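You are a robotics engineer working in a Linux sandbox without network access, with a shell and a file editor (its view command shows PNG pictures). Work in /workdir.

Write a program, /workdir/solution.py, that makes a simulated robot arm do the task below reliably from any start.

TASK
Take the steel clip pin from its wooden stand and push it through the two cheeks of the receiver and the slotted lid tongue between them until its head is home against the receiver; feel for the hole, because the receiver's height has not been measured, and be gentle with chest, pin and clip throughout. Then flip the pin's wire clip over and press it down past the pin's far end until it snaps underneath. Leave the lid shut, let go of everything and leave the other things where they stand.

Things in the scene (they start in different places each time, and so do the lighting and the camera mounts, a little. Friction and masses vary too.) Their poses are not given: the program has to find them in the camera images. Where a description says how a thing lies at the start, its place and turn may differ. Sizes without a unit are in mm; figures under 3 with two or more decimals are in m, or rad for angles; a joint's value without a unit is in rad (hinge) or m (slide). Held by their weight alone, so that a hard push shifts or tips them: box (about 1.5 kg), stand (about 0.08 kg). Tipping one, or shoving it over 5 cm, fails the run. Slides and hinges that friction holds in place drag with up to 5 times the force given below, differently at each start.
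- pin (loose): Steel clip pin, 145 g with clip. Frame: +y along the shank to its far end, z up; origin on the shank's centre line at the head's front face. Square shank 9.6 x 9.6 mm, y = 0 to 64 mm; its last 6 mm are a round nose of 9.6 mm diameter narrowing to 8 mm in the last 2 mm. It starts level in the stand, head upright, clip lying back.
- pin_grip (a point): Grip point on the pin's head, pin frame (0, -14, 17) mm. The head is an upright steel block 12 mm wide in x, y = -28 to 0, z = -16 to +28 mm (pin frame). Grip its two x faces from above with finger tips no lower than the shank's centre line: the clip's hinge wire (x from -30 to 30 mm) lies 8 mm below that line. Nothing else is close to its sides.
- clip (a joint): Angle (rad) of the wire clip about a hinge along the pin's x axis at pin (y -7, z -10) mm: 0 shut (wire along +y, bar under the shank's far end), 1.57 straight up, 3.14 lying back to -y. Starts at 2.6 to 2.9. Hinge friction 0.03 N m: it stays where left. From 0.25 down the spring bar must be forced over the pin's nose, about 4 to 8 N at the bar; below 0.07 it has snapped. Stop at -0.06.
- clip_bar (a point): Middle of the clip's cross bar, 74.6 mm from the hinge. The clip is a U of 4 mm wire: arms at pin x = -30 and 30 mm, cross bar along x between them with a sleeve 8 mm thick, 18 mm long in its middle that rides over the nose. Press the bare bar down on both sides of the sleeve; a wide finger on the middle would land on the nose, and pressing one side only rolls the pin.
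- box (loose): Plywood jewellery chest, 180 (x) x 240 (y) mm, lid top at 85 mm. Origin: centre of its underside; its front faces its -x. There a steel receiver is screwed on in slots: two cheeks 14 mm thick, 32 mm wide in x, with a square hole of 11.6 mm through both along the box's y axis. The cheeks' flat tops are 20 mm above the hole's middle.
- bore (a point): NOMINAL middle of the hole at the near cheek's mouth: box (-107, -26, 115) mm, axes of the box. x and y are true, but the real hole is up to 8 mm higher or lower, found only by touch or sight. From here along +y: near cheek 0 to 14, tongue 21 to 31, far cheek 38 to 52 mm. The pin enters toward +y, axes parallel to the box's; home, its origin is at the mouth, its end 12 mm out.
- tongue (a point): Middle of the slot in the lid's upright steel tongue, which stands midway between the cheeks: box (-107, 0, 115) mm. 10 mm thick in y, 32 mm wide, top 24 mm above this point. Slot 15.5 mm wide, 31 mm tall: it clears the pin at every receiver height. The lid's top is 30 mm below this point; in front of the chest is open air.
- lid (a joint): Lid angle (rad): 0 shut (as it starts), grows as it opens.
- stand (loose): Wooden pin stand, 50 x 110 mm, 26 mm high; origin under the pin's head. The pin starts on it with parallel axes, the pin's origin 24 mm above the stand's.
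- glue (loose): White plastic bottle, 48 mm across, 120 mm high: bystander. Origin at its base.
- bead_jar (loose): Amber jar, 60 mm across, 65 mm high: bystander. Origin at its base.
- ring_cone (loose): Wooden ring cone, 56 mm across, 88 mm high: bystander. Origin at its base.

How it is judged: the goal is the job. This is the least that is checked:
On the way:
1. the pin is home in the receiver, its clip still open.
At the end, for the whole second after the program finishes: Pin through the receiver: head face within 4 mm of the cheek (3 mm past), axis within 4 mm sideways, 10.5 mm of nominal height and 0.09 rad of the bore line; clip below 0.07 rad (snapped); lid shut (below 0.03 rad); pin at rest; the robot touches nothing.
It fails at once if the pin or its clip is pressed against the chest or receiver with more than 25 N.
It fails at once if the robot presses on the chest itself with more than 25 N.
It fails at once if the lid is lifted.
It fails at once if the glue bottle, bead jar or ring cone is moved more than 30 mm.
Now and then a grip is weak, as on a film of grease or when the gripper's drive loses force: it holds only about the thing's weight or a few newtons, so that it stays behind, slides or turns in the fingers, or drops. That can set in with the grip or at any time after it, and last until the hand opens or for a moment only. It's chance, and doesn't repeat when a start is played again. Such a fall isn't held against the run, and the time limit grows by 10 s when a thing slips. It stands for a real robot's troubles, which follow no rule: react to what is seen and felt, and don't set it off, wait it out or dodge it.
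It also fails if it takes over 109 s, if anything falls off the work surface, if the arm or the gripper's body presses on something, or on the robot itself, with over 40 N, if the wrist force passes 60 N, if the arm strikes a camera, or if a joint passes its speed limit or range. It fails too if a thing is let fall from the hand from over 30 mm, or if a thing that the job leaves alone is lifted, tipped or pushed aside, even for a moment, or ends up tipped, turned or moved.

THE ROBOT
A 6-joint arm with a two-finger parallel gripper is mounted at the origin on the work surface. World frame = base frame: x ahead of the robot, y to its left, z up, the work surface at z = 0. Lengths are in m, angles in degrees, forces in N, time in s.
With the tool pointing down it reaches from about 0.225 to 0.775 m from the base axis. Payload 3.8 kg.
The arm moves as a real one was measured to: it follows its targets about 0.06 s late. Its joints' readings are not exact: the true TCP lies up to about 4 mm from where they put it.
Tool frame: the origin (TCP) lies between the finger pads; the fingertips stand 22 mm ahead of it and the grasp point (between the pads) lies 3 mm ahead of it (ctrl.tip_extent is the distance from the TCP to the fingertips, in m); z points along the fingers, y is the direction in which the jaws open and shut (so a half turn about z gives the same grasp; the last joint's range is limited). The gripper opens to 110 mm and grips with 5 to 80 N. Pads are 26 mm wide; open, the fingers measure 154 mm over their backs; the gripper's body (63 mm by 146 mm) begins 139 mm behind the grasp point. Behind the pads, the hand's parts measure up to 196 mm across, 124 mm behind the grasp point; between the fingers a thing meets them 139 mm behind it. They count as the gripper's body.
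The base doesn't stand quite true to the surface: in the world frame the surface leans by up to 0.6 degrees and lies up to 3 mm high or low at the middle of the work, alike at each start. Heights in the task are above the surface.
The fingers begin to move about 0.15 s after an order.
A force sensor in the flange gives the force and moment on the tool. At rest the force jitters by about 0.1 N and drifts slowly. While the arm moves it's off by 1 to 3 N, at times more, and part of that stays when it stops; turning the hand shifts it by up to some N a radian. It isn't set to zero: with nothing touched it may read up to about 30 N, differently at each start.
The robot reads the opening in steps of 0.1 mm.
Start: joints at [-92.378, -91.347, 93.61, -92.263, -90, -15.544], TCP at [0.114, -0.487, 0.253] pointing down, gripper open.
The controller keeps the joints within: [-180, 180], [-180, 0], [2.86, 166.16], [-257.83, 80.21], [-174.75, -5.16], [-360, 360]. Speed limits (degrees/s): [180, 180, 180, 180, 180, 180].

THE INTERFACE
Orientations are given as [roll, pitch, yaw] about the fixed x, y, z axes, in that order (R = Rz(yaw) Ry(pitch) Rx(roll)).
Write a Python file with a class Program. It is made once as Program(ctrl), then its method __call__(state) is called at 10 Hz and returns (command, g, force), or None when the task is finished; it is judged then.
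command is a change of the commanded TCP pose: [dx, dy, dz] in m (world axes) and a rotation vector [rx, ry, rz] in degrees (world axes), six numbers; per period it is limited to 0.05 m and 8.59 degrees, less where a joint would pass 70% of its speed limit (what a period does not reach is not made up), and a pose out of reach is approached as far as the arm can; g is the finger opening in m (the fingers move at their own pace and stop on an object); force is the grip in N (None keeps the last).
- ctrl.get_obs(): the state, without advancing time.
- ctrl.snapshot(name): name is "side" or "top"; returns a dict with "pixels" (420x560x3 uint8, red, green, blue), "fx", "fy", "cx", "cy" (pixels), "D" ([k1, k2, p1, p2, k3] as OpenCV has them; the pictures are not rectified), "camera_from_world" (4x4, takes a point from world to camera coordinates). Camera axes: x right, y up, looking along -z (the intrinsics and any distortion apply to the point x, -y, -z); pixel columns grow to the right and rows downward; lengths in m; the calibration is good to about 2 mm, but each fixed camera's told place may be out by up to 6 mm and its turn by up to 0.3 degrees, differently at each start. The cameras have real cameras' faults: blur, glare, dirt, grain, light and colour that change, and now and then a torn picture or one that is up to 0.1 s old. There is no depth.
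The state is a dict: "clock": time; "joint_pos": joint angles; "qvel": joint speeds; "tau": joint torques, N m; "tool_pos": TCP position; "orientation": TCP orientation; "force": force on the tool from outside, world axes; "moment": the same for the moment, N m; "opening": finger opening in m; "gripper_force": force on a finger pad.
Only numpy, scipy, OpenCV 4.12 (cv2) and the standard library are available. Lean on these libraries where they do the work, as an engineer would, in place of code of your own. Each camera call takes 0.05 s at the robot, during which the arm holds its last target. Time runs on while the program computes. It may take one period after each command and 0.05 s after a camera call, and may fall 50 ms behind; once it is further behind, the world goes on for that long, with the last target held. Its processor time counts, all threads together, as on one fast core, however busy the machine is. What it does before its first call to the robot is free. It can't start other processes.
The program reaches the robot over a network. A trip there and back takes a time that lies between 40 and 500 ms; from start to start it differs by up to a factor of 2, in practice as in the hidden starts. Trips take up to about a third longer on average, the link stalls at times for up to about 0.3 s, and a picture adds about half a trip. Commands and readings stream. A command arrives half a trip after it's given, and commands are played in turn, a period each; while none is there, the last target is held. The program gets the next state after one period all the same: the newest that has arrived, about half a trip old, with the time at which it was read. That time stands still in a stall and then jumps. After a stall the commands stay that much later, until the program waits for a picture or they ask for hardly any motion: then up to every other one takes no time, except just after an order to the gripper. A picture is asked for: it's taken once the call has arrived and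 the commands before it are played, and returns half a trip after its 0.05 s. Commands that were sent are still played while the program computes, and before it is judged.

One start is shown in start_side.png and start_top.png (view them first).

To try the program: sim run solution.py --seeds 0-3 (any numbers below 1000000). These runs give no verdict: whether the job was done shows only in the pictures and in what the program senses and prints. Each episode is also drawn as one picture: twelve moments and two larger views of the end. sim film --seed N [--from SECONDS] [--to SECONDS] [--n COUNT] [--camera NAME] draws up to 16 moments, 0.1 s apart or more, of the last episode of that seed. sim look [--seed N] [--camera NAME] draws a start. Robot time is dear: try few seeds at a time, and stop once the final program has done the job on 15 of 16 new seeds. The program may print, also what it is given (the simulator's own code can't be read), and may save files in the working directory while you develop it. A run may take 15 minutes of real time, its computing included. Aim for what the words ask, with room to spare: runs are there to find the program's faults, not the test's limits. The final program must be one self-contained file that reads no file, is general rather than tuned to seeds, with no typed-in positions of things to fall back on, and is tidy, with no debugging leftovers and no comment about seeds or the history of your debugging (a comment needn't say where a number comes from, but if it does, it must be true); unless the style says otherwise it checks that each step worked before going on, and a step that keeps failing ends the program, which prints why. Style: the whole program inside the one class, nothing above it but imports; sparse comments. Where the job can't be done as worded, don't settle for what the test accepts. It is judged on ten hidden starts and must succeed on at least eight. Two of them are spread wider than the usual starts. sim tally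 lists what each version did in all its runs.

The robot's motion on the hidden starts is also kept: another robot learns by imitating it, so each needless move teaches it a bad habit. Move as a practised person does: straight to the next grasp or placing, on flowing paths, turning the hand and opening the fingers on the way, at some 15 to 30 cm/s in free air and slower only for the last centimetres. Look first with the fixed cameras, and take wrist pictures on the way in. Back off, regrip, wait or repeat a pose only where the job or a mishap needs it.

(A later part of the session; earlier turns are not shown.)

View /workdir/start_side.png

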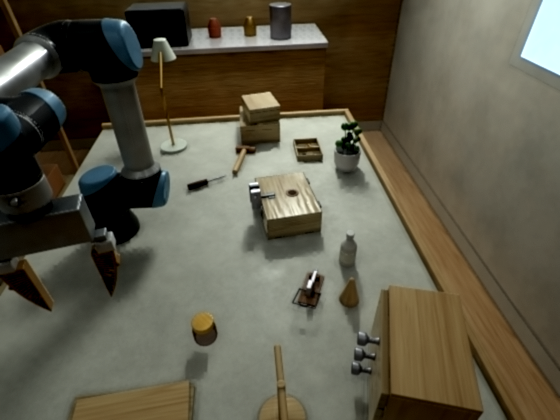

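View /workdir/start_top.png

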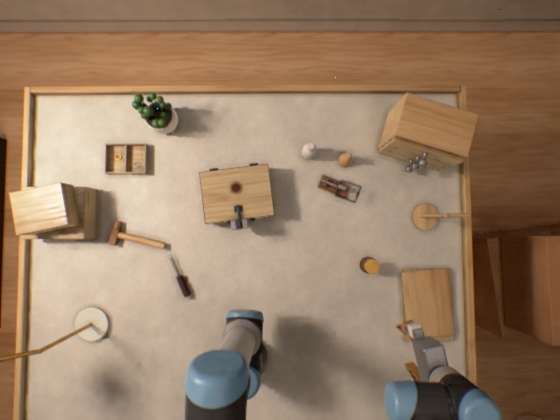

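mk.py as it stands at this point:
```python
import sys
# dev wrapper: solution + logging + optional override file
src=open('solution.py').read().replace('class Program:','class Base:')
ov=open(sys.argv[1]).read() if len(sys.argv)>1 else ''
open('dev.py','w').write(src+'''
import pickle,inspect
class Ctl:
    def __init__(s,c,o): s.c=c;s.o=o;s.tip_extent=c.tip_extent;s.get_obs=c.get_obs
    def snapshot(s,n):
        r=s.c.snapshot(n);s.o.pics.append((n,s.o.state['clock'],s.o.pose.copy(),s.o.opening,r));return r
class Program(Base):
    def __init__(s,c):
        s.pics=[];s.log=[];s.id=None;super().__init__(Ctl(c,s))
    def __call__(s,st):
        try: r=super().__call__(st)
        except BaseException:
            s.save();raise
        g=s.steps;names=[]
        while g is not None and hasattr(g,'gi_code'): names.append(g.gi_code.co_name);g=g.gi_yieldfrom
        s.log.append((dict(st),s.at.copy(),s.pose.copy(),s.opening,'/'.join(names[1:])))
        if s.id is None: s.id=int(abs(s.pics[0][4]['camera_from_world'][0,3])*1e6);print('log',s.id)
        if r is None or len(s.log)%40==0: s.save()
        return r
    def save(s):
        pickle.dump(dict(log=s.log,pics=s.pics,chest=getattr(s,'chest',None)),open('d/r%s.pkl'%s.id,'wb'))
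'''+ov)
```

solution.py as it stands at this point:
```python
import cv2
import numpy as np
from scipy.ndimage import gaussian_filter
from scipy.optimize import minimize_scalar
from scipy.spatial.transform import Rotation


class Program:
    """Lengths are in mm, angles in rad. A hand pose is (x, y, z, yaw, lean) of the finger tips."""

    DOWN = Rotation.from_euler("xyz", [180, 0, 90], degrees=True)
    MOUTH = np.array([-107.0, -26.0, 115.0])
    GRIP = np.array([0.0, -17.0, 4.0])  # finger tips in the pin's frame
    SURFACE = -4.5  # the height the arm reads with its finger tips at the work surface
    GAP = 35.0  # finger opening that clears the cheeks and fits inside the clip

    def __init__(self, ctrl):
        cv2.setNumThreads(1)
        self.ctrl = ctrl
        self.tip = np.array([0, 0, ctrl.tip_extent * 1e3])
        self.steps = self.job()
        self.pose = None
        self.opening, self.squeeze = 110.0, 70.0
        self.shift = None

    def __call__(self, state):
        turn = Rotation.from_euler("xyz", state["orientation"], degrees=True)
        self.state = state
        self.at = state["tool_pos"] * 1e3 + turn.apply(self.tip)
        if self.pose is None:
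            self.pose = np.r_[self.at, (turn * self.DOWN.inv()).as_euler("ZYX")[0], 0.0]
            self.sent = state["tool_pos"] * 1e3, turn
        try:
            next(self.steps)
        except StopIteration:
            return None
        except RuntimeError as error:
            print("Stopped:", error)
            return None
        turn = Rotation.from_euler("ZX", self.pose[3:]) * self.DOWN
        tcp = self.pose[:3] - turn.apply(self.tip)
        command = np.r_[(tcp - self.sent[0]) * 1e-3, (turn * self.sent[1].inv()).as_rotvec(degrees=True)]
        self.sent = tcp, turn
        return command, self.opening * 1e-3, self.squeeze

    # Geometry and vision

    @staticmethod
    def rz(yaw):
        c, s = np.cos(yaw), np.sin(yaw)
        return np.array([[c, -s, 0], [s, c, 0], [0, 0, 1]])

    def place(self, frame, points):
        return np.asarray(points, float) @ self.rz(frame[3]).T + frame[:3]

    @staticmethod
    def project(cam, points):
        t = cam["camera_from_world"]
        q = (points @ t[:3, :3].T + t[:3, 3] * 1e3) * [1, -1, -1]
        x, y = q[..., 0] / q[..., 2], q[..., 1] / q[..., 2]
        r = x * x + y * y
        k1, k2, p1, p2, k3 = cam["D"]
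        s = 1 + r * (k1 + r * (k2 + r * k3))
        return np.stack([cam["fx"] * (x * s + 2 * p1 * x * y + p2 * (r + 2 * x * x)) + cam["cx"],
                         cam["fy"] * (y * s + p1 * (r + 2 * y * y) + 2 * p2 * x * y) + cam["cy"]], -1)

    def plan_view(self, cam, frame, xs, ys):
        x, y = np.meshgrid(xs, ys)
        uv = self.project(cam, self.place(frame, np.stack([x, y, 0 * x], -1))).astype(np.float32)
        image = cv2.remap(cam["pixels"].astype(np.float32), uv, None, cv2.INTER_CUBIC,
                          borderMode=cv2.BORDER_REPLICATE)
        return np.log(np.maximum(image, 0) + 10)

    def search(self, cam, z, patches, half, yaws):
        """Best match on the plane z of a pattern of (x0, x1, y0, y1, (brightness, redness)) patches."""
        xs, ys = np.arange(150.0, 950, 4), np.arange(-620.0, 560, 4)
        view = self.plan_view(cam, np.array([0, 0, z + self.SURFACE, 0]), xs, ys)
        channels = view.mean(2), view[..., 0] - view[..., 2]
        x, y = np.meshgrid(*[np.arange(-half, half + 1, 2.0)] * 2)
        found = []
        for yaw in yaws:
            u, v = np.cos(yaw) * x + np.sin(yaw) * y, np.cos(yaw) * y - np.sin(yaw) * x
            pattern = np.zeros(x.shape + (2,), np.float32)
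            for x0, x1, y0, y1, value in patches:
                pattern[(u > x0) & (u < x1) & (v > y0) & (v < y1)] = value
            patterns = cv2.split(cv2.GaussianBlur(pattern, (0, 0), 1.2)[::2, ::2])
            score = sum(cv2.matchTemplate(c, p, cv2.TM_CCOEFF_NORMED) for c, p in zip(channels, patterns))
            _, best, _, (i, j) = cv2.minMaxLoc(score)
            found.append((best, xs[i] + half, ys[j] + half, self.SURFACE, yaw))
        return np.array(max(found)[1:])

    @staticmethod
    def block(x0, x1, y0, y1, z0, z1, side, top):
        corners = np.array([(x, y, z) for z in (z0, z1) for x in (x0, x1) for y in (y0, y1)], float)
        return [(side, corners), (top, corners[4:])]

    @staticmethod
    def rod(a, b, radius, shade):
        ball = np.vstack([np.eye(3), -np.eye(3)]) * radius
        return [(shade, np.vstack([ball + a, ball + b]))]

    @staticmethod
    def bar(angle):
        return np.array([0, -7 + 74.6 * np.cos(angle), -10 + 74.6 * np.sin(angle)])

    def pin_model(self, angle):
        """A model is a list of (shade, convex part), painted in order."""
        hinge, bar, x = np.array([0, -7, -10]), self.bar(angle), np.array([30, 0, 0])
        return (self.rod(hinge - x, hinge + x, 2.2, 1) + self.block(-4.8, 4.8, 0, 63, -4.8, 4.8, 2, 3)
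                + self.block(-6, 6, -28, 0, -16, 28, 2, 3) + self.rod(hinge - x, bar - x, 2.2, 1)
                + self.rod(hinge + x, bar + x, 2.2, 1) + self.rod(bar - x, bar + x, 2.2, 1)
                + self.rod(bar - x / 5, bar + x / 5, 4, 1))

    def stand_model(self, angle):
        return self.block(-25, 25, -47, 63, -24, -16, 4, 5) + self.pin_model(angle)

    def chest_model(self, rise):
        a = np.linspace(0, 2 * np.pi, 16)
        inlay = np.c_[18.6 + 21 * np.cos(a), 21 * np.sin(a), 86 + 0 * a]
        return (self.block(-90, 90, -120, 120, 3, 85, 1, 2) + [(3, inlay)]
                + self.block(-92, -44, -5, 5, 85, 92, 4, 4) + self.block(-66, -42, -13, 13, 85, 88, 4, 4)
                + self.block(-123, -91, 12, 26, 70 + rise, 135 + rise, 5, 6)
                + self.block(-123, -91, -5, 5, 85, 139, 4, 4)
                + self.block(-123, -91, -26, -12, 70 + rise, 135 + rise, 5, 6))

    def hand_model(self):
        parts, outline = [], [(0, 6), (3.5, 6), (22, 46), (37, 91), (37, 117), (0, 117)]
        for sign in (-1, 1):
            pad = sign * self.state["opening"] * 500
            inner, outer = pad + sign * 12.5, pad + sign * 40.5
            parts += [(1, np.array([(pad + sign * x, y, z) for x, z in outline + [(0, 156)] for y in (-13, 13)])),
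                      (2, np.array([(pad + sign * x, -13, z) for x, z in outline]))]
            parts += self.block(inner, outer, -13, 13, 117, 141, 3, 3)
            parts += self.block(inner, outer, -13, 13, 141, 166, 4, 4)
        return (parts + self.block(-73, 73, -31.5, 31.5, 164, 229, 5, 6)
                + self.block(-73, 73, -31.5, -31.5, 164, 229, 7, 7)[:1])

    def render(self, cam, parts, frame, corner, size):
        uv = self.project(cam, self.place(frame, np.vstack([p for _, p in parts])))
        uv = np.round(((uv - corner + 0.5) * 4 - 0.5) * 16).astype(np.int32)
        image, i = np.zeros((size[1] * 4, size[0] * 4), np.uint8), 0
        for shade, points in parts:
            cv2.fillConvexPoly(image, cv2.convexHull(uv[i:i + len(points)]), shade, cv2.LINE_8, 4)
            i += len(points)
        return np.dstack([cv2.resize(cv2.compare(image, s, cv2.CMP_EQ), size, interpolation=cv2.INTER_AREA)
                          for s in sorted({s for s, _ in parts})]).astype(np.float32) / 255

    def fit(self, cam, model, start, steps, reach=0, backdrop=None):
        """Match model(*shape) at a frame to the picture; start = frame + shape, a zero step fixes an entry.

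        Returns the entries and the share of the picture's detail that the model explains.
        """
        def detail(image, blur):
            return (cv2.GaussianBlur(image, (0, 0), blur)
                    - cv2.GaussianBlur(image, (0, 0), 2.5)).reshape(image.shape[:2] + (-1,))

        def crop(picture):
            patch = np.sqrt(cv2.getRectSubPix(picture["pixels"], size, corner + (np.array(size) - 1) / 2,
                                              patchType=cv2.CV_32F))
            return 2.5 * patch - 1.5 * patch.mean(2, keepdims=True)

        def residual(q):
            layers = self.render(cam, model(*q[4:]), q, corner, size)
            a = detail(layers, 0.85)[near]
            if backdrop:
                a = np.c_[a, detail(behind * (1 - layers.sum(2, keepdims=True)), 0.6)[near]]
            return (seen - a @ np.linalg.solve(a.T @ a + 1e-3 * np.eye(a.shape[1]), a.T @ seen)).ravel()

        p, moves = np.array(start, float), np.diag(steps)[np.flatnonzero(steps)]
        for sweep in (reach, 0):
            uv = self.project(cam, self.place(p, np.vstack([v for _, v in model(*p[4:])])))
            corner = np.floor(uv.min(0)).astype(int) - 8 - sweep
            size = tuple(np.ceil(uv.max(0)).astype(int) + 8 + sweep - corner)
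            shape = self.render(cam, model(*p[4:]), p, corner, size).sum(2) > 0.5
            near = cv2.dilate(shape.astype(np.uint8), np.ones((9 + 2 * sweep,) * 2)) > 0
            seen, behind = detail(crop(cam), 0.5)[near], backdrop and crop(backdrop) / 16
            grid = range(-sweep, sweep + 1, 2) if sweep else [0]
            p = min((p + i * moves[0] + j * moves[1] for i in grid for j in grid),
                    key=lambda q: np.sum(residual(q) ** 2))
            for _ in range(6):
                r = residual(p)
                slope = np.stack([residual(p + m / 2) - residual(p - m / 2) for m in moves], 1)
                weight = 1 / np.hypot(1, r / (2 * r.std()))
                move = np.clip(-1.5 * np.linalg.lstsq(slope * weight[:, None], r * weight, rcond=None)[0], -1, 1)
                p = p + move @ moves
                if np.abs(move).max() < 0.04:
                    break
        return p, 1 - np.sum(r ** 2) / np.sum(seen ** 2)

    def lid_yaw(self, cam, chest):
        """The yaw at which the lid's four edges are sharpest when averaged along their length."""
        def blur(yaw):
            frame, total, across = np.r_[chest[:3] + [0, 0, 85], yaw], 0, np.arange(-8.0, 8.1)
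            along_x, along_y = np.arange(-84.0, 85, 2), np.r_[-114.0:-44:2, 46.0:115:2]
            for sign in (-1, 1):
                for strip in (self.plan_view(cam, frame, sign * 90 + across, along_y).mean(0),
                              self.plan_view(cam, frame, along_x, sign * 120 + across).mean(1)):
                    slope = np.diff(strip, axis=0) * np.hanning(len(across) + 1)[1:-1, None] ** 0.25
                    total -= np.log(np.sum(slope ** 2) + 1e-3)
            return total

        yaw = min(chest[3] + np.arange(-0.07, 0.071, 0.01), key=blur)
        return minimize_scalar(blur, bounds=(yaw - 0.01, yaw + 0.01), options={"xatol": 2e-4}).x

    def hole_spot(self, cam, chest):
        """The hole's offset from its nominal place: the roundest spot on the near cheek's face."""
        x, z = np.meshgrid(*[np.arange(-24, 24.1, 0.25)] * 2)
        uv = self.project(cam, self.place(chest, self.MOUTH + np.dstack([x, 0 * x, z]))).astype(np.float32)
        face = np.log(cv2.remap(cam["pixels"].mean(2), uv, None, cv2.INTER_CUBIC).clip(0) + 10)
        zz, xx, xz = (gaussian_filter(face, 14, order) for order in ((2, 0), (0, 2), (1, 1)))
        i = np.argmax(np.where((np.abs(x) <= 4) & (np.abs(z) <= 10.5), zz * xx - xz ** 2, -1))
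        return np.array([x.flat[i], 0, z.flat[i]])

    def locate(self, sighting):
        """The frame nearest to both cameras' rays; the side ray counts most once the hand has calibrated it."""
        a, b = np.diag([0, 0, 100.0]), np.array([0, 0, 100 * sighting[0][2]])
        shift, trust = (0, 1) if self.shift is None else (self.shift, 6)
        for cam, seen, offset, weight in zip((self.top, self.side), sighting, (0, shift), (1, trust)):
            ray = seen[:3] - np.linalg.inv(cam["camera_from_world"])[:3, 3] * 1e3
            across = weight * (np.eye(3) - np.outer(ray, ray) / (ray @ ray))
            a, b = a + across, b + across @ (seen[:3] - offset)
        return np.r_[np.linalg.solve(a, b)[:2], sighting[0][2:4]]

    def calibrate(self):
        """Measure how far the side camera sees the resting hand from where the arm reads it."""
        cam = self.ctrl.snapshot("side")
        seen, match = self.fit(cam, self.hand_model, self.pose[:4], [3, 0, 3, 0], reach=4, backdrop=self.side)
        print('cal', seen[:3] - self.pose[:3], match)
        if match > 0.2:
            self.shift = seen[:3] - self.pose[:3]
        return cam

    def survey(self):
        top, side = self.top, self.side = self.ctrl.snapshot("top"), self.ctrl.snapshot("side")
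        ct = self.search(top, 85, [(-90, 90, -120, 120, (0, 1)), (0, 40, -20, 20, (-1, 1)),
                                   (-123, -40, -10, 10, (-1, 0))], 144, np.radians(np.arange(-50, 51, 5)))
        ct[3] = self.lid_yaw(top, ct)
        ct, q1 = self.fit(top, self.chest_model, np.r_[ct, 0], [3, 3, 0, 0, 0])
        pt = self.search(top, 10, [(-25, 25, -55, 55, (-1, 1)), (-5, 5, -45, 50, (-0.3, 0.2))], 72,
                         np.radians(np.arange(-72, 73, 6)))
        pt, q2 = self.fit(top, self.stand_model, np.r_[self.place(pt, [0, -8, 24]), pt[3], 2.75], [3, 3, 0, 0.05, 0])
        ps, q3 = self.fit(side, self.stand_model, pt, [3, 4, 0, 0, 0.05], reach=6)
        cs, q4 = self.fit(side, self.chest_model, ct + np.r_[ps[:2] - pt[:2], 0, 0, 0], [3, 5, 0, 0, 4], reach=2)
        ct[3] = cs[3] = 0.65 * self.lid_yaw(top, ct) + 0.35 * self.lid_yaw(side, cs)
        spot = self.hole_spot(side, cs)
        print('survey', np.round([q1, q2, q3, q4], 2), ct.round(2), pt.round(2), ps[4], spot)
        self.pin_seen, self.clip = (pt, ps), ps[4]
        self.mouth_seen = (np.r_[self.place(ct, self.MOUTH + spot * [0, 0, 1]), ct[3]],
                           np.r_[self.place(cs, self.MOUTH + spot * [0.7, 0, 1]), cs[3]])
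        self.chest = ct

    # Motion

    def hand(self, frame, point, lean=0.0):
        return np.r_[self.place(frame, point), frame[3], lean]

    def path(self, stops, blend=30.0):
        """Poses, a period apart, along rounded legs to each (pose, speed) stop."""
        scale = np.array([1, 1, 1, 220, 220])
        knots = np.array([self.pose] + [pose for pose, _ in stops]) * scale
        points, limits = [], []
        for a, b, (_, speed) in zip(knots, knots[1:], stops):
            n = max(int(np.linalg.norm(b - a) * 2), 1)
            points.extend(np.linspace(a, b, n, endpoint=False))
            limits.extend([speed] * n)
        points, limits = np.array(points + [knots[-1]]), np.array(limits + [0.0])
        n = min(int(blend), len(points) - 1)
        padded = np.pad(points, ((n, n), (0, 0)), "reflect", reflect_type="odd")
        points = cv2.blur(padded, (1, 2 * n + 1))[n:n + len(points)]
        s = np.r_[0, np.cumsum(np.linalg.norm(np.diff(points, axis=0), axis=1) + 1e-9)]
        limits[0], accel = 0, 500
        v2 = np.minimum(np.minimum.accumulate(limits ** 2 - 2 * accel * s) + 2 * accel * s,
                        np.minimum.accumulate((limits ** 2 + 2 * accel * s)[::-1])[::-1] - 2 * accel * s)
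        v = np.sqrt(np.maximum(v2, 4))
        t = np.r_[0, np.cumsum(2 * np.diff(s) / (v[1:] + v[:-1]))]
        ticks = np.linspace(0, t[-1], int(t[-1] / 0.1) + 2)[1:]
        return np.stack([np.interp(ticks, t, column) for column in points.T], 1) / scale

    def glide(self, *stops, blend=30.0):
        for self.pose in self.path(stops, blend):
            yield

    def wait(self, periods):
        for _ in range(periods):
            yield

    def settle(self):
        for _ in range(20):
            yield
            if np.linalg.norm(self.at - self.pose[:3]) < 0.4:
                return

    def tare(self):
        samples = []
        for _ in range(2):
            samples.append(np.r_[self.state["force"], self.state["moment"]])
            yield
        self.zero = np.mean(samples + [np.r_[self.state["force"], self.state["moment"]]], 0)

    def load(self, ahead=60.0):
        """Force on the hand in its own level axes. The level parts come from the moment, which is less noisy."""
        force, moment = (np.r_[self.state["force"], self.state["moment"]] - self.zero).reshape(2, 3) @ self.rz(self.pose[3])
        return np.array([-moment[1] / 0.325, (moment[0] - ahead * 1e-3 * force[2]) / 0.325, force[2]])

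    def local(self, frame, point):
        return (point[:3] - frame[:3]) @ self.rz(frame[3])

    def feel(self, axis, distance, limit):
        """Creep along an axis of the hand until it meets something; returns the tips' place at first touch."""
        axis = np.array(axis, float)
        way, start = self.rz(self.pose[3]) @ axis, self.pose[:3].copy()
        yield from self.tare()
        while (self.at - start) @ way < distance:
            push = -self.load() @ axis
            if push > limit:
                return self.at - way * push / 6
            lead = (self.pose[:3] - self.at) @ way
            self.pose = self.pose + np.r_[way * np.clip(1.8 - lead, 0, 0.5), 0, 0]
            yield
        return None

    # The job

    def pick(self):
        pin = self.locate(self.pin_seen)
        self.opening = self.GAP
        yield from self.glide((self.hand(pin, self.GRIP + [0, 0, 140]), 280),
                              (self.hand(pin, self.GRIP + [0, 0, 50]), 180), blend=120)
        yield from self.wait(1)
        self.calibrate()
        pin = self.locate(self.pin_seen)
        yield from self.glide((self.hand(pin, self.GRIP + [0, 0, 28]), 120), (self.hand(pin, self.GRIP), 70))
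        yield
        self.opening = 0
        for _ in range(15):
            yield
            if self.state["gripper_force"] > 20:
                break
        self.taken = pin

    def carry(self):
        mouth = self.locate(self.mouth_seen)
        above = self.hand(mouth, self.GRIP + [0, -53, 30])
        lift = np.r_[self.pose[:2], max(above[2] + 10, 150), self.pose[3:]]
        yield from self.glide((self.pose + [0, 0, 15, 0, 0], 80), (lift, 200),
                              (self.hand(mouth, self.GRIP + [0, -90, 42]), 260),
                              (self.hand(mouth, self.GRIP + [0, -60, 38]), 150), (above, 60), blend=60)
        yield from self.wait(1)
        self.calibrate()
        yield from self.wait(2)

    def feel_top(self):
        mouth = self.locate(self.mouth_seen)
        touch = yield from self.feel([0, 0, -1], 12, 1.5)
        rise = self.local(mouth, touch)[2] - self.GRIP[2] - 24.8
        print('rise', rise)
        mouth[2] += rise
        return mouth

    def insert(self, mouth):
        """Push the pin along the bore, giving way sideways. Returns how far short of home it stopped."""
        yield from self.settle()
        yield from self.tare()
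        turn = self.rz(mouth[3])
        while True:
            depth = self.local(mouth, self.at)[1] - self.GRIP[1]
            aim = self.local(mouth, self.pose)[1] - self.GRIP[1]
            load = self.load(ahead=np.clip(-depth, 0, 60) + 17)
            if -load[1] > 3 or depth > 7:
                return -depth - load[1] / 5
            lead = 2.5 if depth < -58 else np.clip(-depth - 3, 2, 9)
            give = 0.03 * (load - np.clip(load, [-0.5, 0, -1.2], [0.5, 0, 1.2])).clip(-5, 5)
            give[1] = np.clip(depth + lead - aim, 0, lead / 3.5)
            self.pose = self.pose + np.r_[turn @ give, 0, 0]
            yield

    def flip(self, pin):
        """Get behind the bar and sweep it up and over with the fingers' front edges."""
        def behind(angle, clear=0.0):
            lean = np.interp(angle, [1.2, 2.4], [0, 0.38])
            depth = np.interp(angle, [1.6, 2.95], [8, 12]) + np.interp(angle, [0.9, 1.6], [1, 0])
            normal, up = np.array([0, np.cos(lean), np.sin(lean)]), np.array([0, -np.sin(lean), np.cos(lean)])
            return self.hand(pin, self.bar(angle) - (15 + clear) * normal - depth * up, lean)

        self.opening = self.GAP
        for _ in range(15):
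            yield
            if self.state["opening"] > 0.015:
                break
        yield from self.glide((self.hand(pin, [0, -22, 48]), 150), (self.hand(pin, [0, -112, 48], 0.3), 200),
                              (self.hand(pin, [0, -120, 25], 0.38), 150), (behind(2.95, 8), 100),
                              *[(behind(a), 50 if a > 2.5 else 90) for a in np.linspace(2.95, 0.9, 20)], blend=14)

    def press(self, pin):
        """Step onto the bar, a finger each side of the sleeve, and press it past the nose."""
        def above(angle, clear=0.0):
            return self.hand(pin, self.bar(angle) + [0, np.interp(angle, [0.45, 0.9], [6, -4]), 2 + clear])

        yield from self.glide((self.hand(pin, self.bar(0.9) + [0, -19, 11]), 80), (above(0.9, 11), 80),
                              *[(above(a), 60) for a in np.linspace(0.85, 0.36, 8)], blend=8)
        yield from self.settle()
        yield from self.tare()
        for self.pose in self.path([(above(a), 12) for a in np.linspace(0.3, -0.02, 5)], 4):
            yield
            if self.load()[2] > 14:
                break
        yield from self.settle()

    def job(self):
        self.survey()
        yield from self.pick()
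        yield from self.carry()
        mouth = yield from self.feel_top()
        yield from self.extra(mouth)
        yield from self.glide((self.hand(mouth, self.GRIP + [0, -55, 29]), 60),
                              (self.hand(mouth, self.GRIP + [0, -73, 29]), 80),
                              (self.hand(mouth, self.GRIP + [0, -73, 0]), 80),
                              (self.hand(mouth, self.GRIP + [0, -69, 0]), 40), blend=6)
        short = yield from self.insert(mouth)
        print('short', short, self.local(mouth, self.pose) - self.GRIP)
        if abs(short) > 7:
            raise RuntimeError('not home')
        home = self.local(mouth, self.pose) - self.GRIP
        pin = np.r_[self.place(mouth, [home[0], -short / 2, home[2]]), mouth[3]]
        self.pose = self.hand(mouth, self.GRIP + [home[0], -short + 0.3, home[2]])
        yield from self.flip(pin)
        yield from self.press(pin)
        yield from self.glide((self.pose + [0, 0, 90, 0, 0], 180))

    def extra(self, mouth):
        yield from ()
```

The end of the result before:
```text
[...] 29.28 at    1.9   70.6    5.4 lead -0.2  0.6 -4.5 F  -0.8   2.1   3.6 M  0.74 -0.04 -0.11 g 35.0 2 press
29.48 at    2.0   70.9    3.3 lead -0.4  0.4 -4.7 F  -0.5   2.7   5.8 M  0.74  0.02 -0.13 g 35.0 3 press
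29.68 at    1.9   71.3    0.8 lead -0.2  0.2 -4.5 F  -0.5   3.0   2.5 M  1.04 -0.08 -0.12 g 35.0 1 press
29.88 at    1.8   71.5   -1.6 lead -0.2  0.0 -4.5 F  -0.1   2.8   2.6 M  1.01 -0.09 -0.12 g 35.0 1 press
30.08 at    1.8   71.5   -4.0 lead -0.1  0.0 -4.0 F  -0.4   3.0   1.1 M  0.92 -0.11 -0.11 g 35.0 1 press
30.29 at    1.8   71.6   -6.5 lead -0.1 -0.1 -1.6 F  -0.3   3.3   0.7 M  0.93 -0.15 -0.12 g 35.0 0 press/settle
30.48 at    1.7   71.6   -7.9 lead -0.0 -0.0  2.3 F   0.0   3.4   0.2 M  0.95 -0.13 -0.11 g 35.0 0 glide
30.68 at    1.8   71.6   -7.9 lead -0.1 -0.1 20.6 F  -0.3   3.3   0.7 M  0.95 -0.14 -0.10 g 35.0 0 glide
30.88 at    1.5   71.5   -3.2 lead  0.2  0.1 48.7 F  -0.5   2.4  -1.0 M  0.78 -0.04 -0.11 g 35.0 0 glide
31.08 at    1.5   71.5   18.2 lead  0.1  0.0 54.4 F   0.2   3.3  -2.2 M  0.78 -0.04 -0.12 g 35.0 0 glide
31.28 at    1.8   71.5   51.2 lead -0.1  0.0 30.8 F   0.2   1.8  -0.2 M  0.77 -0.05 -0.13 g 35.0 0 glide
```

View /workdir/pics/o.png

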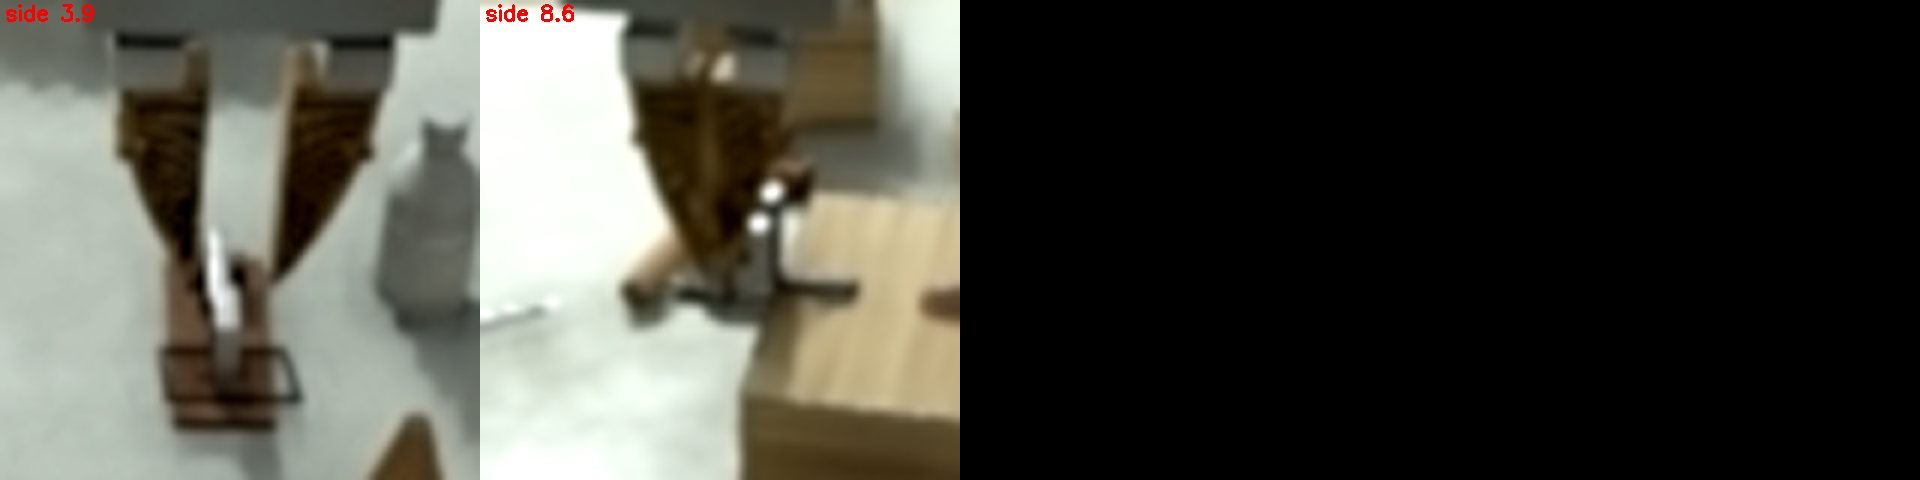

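```bash
cd /workdir; python3 - <<'E'
s=open('solution.py').read()
s=s.replace('''    def __init__(self, ctrl):''','''    class Mishap(Exception):
        """The pin is no longer held as it was taken."""

    def __init__(self, ctrl):''')
s=s.replace("self.shift = None\n","self.shift = self.held = None\n        self.velocity = np.zeros(5)\n")
s=s.replace('''        try:
            next(self.steps)
''','''        before = self.pose
        try:
            if self.held and self.slipping():
                self.held = None
                self.steps.throw(self.Mishap("the grip slipped"))
            else:
                next(self.steps)
''')
s=s.replace('''        turn = Rotation.from_euler("ZX"''','''        self.velocity = self.pose - before
        turn = Rotation.from_euler("ZX"''')
s=s.replace('''    def stand_model(self, angle):
        return self.block(-25, 25, -47, 63, -24, -16, 4, 5) + self.pin_model(angle)''','''    def stand_model(self, angle, slide):
        return self.block(-25, 25, slide - 47, slide + 63, -24, -16, 4, 5) + self.pin_model(angle)''')
s=s.replace("pt[3], 2.75], [3, 3, 0, 0.05, 0])","pt[3], 2.75, 0], [3, 3, 0, 0.05, 0, 0])").replace("pt, [3, 4, 0, 0, 0.05], reach=6","pt, [3, 4, 0, 0, 0.05, 0], reach=6")
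s=s.replace("ct.round(2), pt.round(2), ps[4], spot","ct[:2].round(), round(ct[3]*57.3), pt[:2].round(), round(pt[3]*57.3), ps[4].round(2), spot").replace("seen[:3] - self.pose[:3], match)","(seen[:3] - self.pose[:3]).round(1), round(match,2))")
a=s.index("    # The job")
b=s.index("    def insert(")
s=s[:a]+'''    def slipping(self):
        return self.state["gripper_force"] < 0.6 * self.squeeze or abs(self.state["opening"] * 1e3 - self.held) > 0.8

    def brake(self):
        velocity = self.velocity
        for share in (0.6, 0.25) if np.linalg.norm(velocity[:3]) > 12 else ():
            self.pose = self.pose + share * velocity
            yield

    def release(self):
        self.held, self.opening = None, self.GAP
        for _ in range(15):
            yield
            if self.state["opening"] > 0.014:
                return
        raise RuntimeError("the fingers do not open")

    def grasp(self):
        self.opening, self.squeeze = 0, 70
        for _ in range(20):
            last = self.state["opening"]
            yield
            if self.state["opening"] < 0.014 and abs(self.state["opening"] - last) < 3e-4 or self.state["gripper_force"] > 60:
                break
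        if not 0.0085 < self.state["opening"] < 0.013:
            raise self.Mishap("the fingers missed the head")
        self.held = self.state["opening"] * 1e3

    # The job

    def approach(self):
        pin = self.locate(self.pin_seen)
        self.opening = self.GAP
        yield from self.glide((self.hand(pin, self.GRIP + [0, 0, 140]), 280),
                              (self.hand(pin, self.GRIP + [0, 0, 50]), 180), blend=120)
        yield from self.wait(2)
        self.calibrate()

    def pick(self):
        self.taken = pin = self.locate(self.pin_seen)
        yield from self.glide((self.hand(pin, self.GRIP + [0, 0, 28]), 120), (self.hand(pin, self.GRIP), 70))
        yield
        yield from self.grasp()

    def carry(self):
        mouth = self.locate(self.mouth_seen)
        above = self.hand(mouth, self.GRIP + [0, -53, 31])
        lift = np.r_[self.pose[:2], max(above[2] + 10, 150), self.pose[3:]]
        yield from self.glide((self.pose + [0, 0, 15, 0, 0], 60), (lift, 200),
                              (self.hand(mouth, self.GRIP + [0, -90, 42]), 260),
                              (self.hand(mouth, self.GRIP + [0, -60, 38]), 150), (above, 60), blend=60)
        yield from self.wait(1)
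        self.calibrate()
        yield from self.wait(2)

    def feel_top(self):
        mouth = self.locate(self.mouth_seen)
        touch = yield from self.feel([0, 0, -1], 12, 1.5)
        rise = 99 if touch is None else self.local(mouth, touch)[2] - self.GRIP[2] - 24.8
        print('rise %.1f' % rise)
        if abs(rise) > 3.5:
            raise self.Mishap("the pin is not level in the fingers")
        mouth[2] += rise
        return mouth

    def put_back(self):
        """Set the pin down where it was taken, under a light grip so that it levels itself."""
        pin = self.taken
        home = self.hand(pin, self.GRIP)
        if np.linalg.norm(self.pose[:2] - home[:2]) > 3:
            height = max(self.pose[2] + 10, 165)
            back = self.pose + np.r_[self.rz(self.pose[3]) @ [0, -25, 5], 0, 0]
            yield from self.glide((back, 100), (np.r_[back[:2], height, back[3:]], 150), (np.r_[home[:2], height, home[3:]], 200),
                                  (self.hand(pin, self.GRIP + [0, 0, 45]), 150), blend=30)
        yield from self.settle()
        if self.state["opening"] < 0.004:
            return
        self.squeeze = 12
        yield from self.tare()
        while self.pose[2] > home[2] and self.load()[2] < 5 and self.state["opening"] > 0.004:
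            self.pose = self.pose - [0, 0, np.clip(min(6 - self.at[2] + self.pose[2], self.pose[2] - home[2] + 0.01), 0, 2), 0, 0]
            yield
        yield from self.settle()

    def recover(self):
        yield from self.brake()
        if self.state["opening"] > 0.004:
            yield from self.put_back()
        yield from self.release()
        near = np.linalg.norm(self.pose[:2] - self.hand(self.taken, self.GRIP)[:2]) < 30
        if near:
            yield from self.glide((self.hand(self.taken, self.GRIP + [0, 0, 90]), 180))
            yield from self.wait(2)
            cam = self.calibrate()
            ps, q = self.fit(cam, self.stand_model, self.pin_seen[1], [3, 4, 0, 0.05, 0.05, 3], reach=2)
            _, q0 = self.fit(cam, lambda *a: self.stand_model(*a)[:2], ps, [3, 4, 0, 0.05, 0, 0])
            print('refit', (ps - self.pin_seen[1]).round(2), q, q0)
            if q > 0.35:
                self.pin_seen = self.pin_seen[0] + ps - self.pin_seen[1], ps
                return
        yield from self.glide((np.r_[self.pose[:2], 220, self.pose[3:]], 200), (np.array([260, -400, 220, 0, 0]), 280), blend=80)
        yield from self.wait(2)
        self.ctrl.snapshot("top"), self.ctrl.snapshot("side")
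        raise RuntimeError("lost the pin")

'''+s[b:]
s=s.replace('''        self.opening = self.GAP
        for _ in range(15):
            yield
            if self.state["opening"] > 0.015:
                break
        yield from self.glide((self.hand(pin, [0, -22''','''        yield from self.glide((self.hand(pin, [0, -22''')
a=s.index("    def job(")
s=s[:a]+'''    def seat(self):
        yield from self.pick()
        yield from self.carry()
        mouth = yield from self.feel_top()
        yield from self.extra(mouth)
        yield from self.glide((self.hand(mouth, self.GRIP + [0, -55, 29]), 60),
                              (self.hand(mouth, self.GRIP + [0, -73, 29]), 80),
                              (self.hand(mouth, self.GRIP + [0, -73, 0]), 80),
                              (self.hand(mouth, self.GRIP + [0, -69, 0]), 40), blend=6)
        short = yield from self.insert(mouth)
        print('short %.1f' % short, (self.local(mouth, self.pose) - self.GRIP).round(1))
        if abs(short) > 7:
            raise RuntimeError('not home')
        home = self.local(mouth, self.pose) - self.GRIP
        self.pose = self.hand(mouth, self.GRIP + [home[0], -short + 0.3, home[2]])
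        return np.r_[self.place(mouth, [home[0], -short / 2, home[2]]), mouth[3]]

    def job(self):
        self.survey()
        yield from self.approach()
        for _ in range(4):
            try:
                pin = yield from self.seat()
                break
            except self.Mishap as mishap:
                print(f"{self.state['clock']:.1f} s: {mishap}", self.state["opening"], self.state["gripper_force"], self.at.round())
                self.held = None
                yield from self.recover()
        else:
            raise RuntimeError("the pin could not be seated")
        yield from self.release()
        yield from self.flip(pin)
        yield from self.press(pin)
        yield from self.glide((self.pose + [0, 0, 90, 0, 0], 180))
        yield from self.wait(1)
        self.ctrl.snapshot("top"), self.ctrl.snapshot("side")

    def extra(self, mouth):
        yield from ()
'''
open('solution.py','w').write(s)
E
sed -i "s/print('dx'.*/print('dx %.2f'%dx)/" e3.py; python3 mk.py e3.py; sim run dev.py --seeds 0,1,5-10 2>&1 | grep -v -e drawn -e printed
```

```text
seed 0: ran (34.64 s, 0.62 s of it while the program computed)
  peaks (forces smoothed over 0.04 s; joint_speed as a share of its limit): {'wrist_N': 6.51, 'joint_speed': 0.25}
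    survey [0.29 0.8  0.66 0.41] [610. 168.] -14 [ 619. -246.] -4 2.61 [0.25 0.   6.25]
    log 111150
    cal [-2.5  0.   3. ] 0.49
    cal [-1.9  0.   3.2] 0.51
    rise -1.9
    dx -2.35
    short -1.1 [-0.   3.7  0. ]
seed 1: ran (29.99 s, 0.59 s of it while the program computed)
  peaks (forces smoothed over 0.04 s; joint_speed as a share of its limit): {'wrist_N': 5.31, 'joint_speed': 0.21}
    survey [0.52 0.83 0.59 0.61] [616. 106.] 13 [ 565. -200.] 25 2.78 [ 1.    0.   -3.75]
    log 89328
    cal [-0.2  0.  -2.9] 0.36
    cal [-1.3  0.  -3.8] 0.39
    rise 0.6
    dx -3.07
    short 4.5 [ 0.  -2.7 -0. ]
seed 5: ran (32.67 s, 0.5 s of it while the program computed)
  peaks (forces smoothed over 0.04 s; joint_speed as a share of its limit): {'wrist_N': 6.4, 'joint_speed': 0.31}
    survey [0.3  0.82 0.57 0.54] [576. 210.] -6 [ 503. -289.] -31 2.88 [-0.25  0.   -6.75]
    log 103851
    cal [-1.3  0.   7. ] 0.4
    cal [-3.7  0.   5.5] 0.4
    rise -1.1
    dx -1.57
    short 1.8 [-0.   0.4  0. ]
seed 6: ran (34.37 s, 0.68 s of it while the program computed)
  peaks (forces smoothed over 0.04 s; joint_speed as a share of its limit): {'wrist_N': 6.1, 'joint_speed': 0.28}
    survey [0.38 0.8  0.53 0.47] [545. 175.] -4 [ 515. -246.] 28 2.87 [-1.75  0.    8.5 ]
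    log 124725
    cal [0.4 0.  7.9] 0.44
    cal [2.1 0.  4.2] 0.54
    rise -1.3
    dx -0.95
    short 1.7 [0. 1. 0.]
seed 7: ran (32.71 s, 0.79 s of it while the program computed)
  peaks (forces smoothed over 0.04 s; joint_speed as a share of its limit): {'wrist_N': 6.33, 'joint_speed': 0.31}
    survey [0.38 0.81 0.65 0.45] [506. 154.] -8 [ 438. -231.] -4 2.72 [-0.75  0.   -3.5 ]
    log 106551
    cal [-3.4  0.   7.2] 0.59
    cal [-4.1  0.   4.2] 0.6
    rise -0.1
    dx -0.27
    short 0.7 [-0.   2.6  0. ]
seed 8: ran (32.35 s, 0.5 s of it while the program computed)
  peaks (forces smoothed over 0.04 s; joint_speed as a share of its limit): {'wrist_N': 5.0, 'joint_speed': 0.24}
    survey [0.46 0.86 0.79 0.53] [538. 215.] 8 [ 575. -160.] 7 2.65 [-0.25  0.    6.  ]
    log 136269
    cal [-1.7  0.  -2.1] 0.49
    cal [-2.2  0.  -1.6] 0.54
    rise -0.8
    dx -1.50
    short -0.1 [ 0.   2.7 -0. ]
seed 9: ran (32.37 s, 0.68 s of it while the program computed)
  peaks (forces smoothed over 0.04 s; joint_speed as a share of its limit): {'wrist_N': 5.69, 'joint_speed': 0.31}
    survey [0.5  0.78 0.77 0.53] [539. 189.] 8 [ 639. -308.] -40 2.86 [0.25 0.   3.5 ]
    log 92765
    cal [-4.7  0.   8.7] 0.38
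    cal [-6.3  0.   3.7] 0.48
    rise -1.1
    dx -1.65
    short 2.7 [-0.  -0.7 -0. ]
seed 10: ran (32.54 s, 0.76 s of it while the program computed)
  peaks (forces smoothed over 0.04 s; joint_speed as a share of its limit): {'wrist_N': 5.33, 'joint_speed': 0.34}
    survey [0.4  0.83 0.77 0.5 ] [568.  35.] -10 [ 421. -334.] -31 2.85 [-0.75  0.    1.75]
    log 131607
    cal [-0.7  0.  14.1] 0.34
    cal [-1.2  0.  11.1] 0.46
    rise -1.8
    dx -0.73
    short -1.5 [0.  3.5 0. ]
8 run
```

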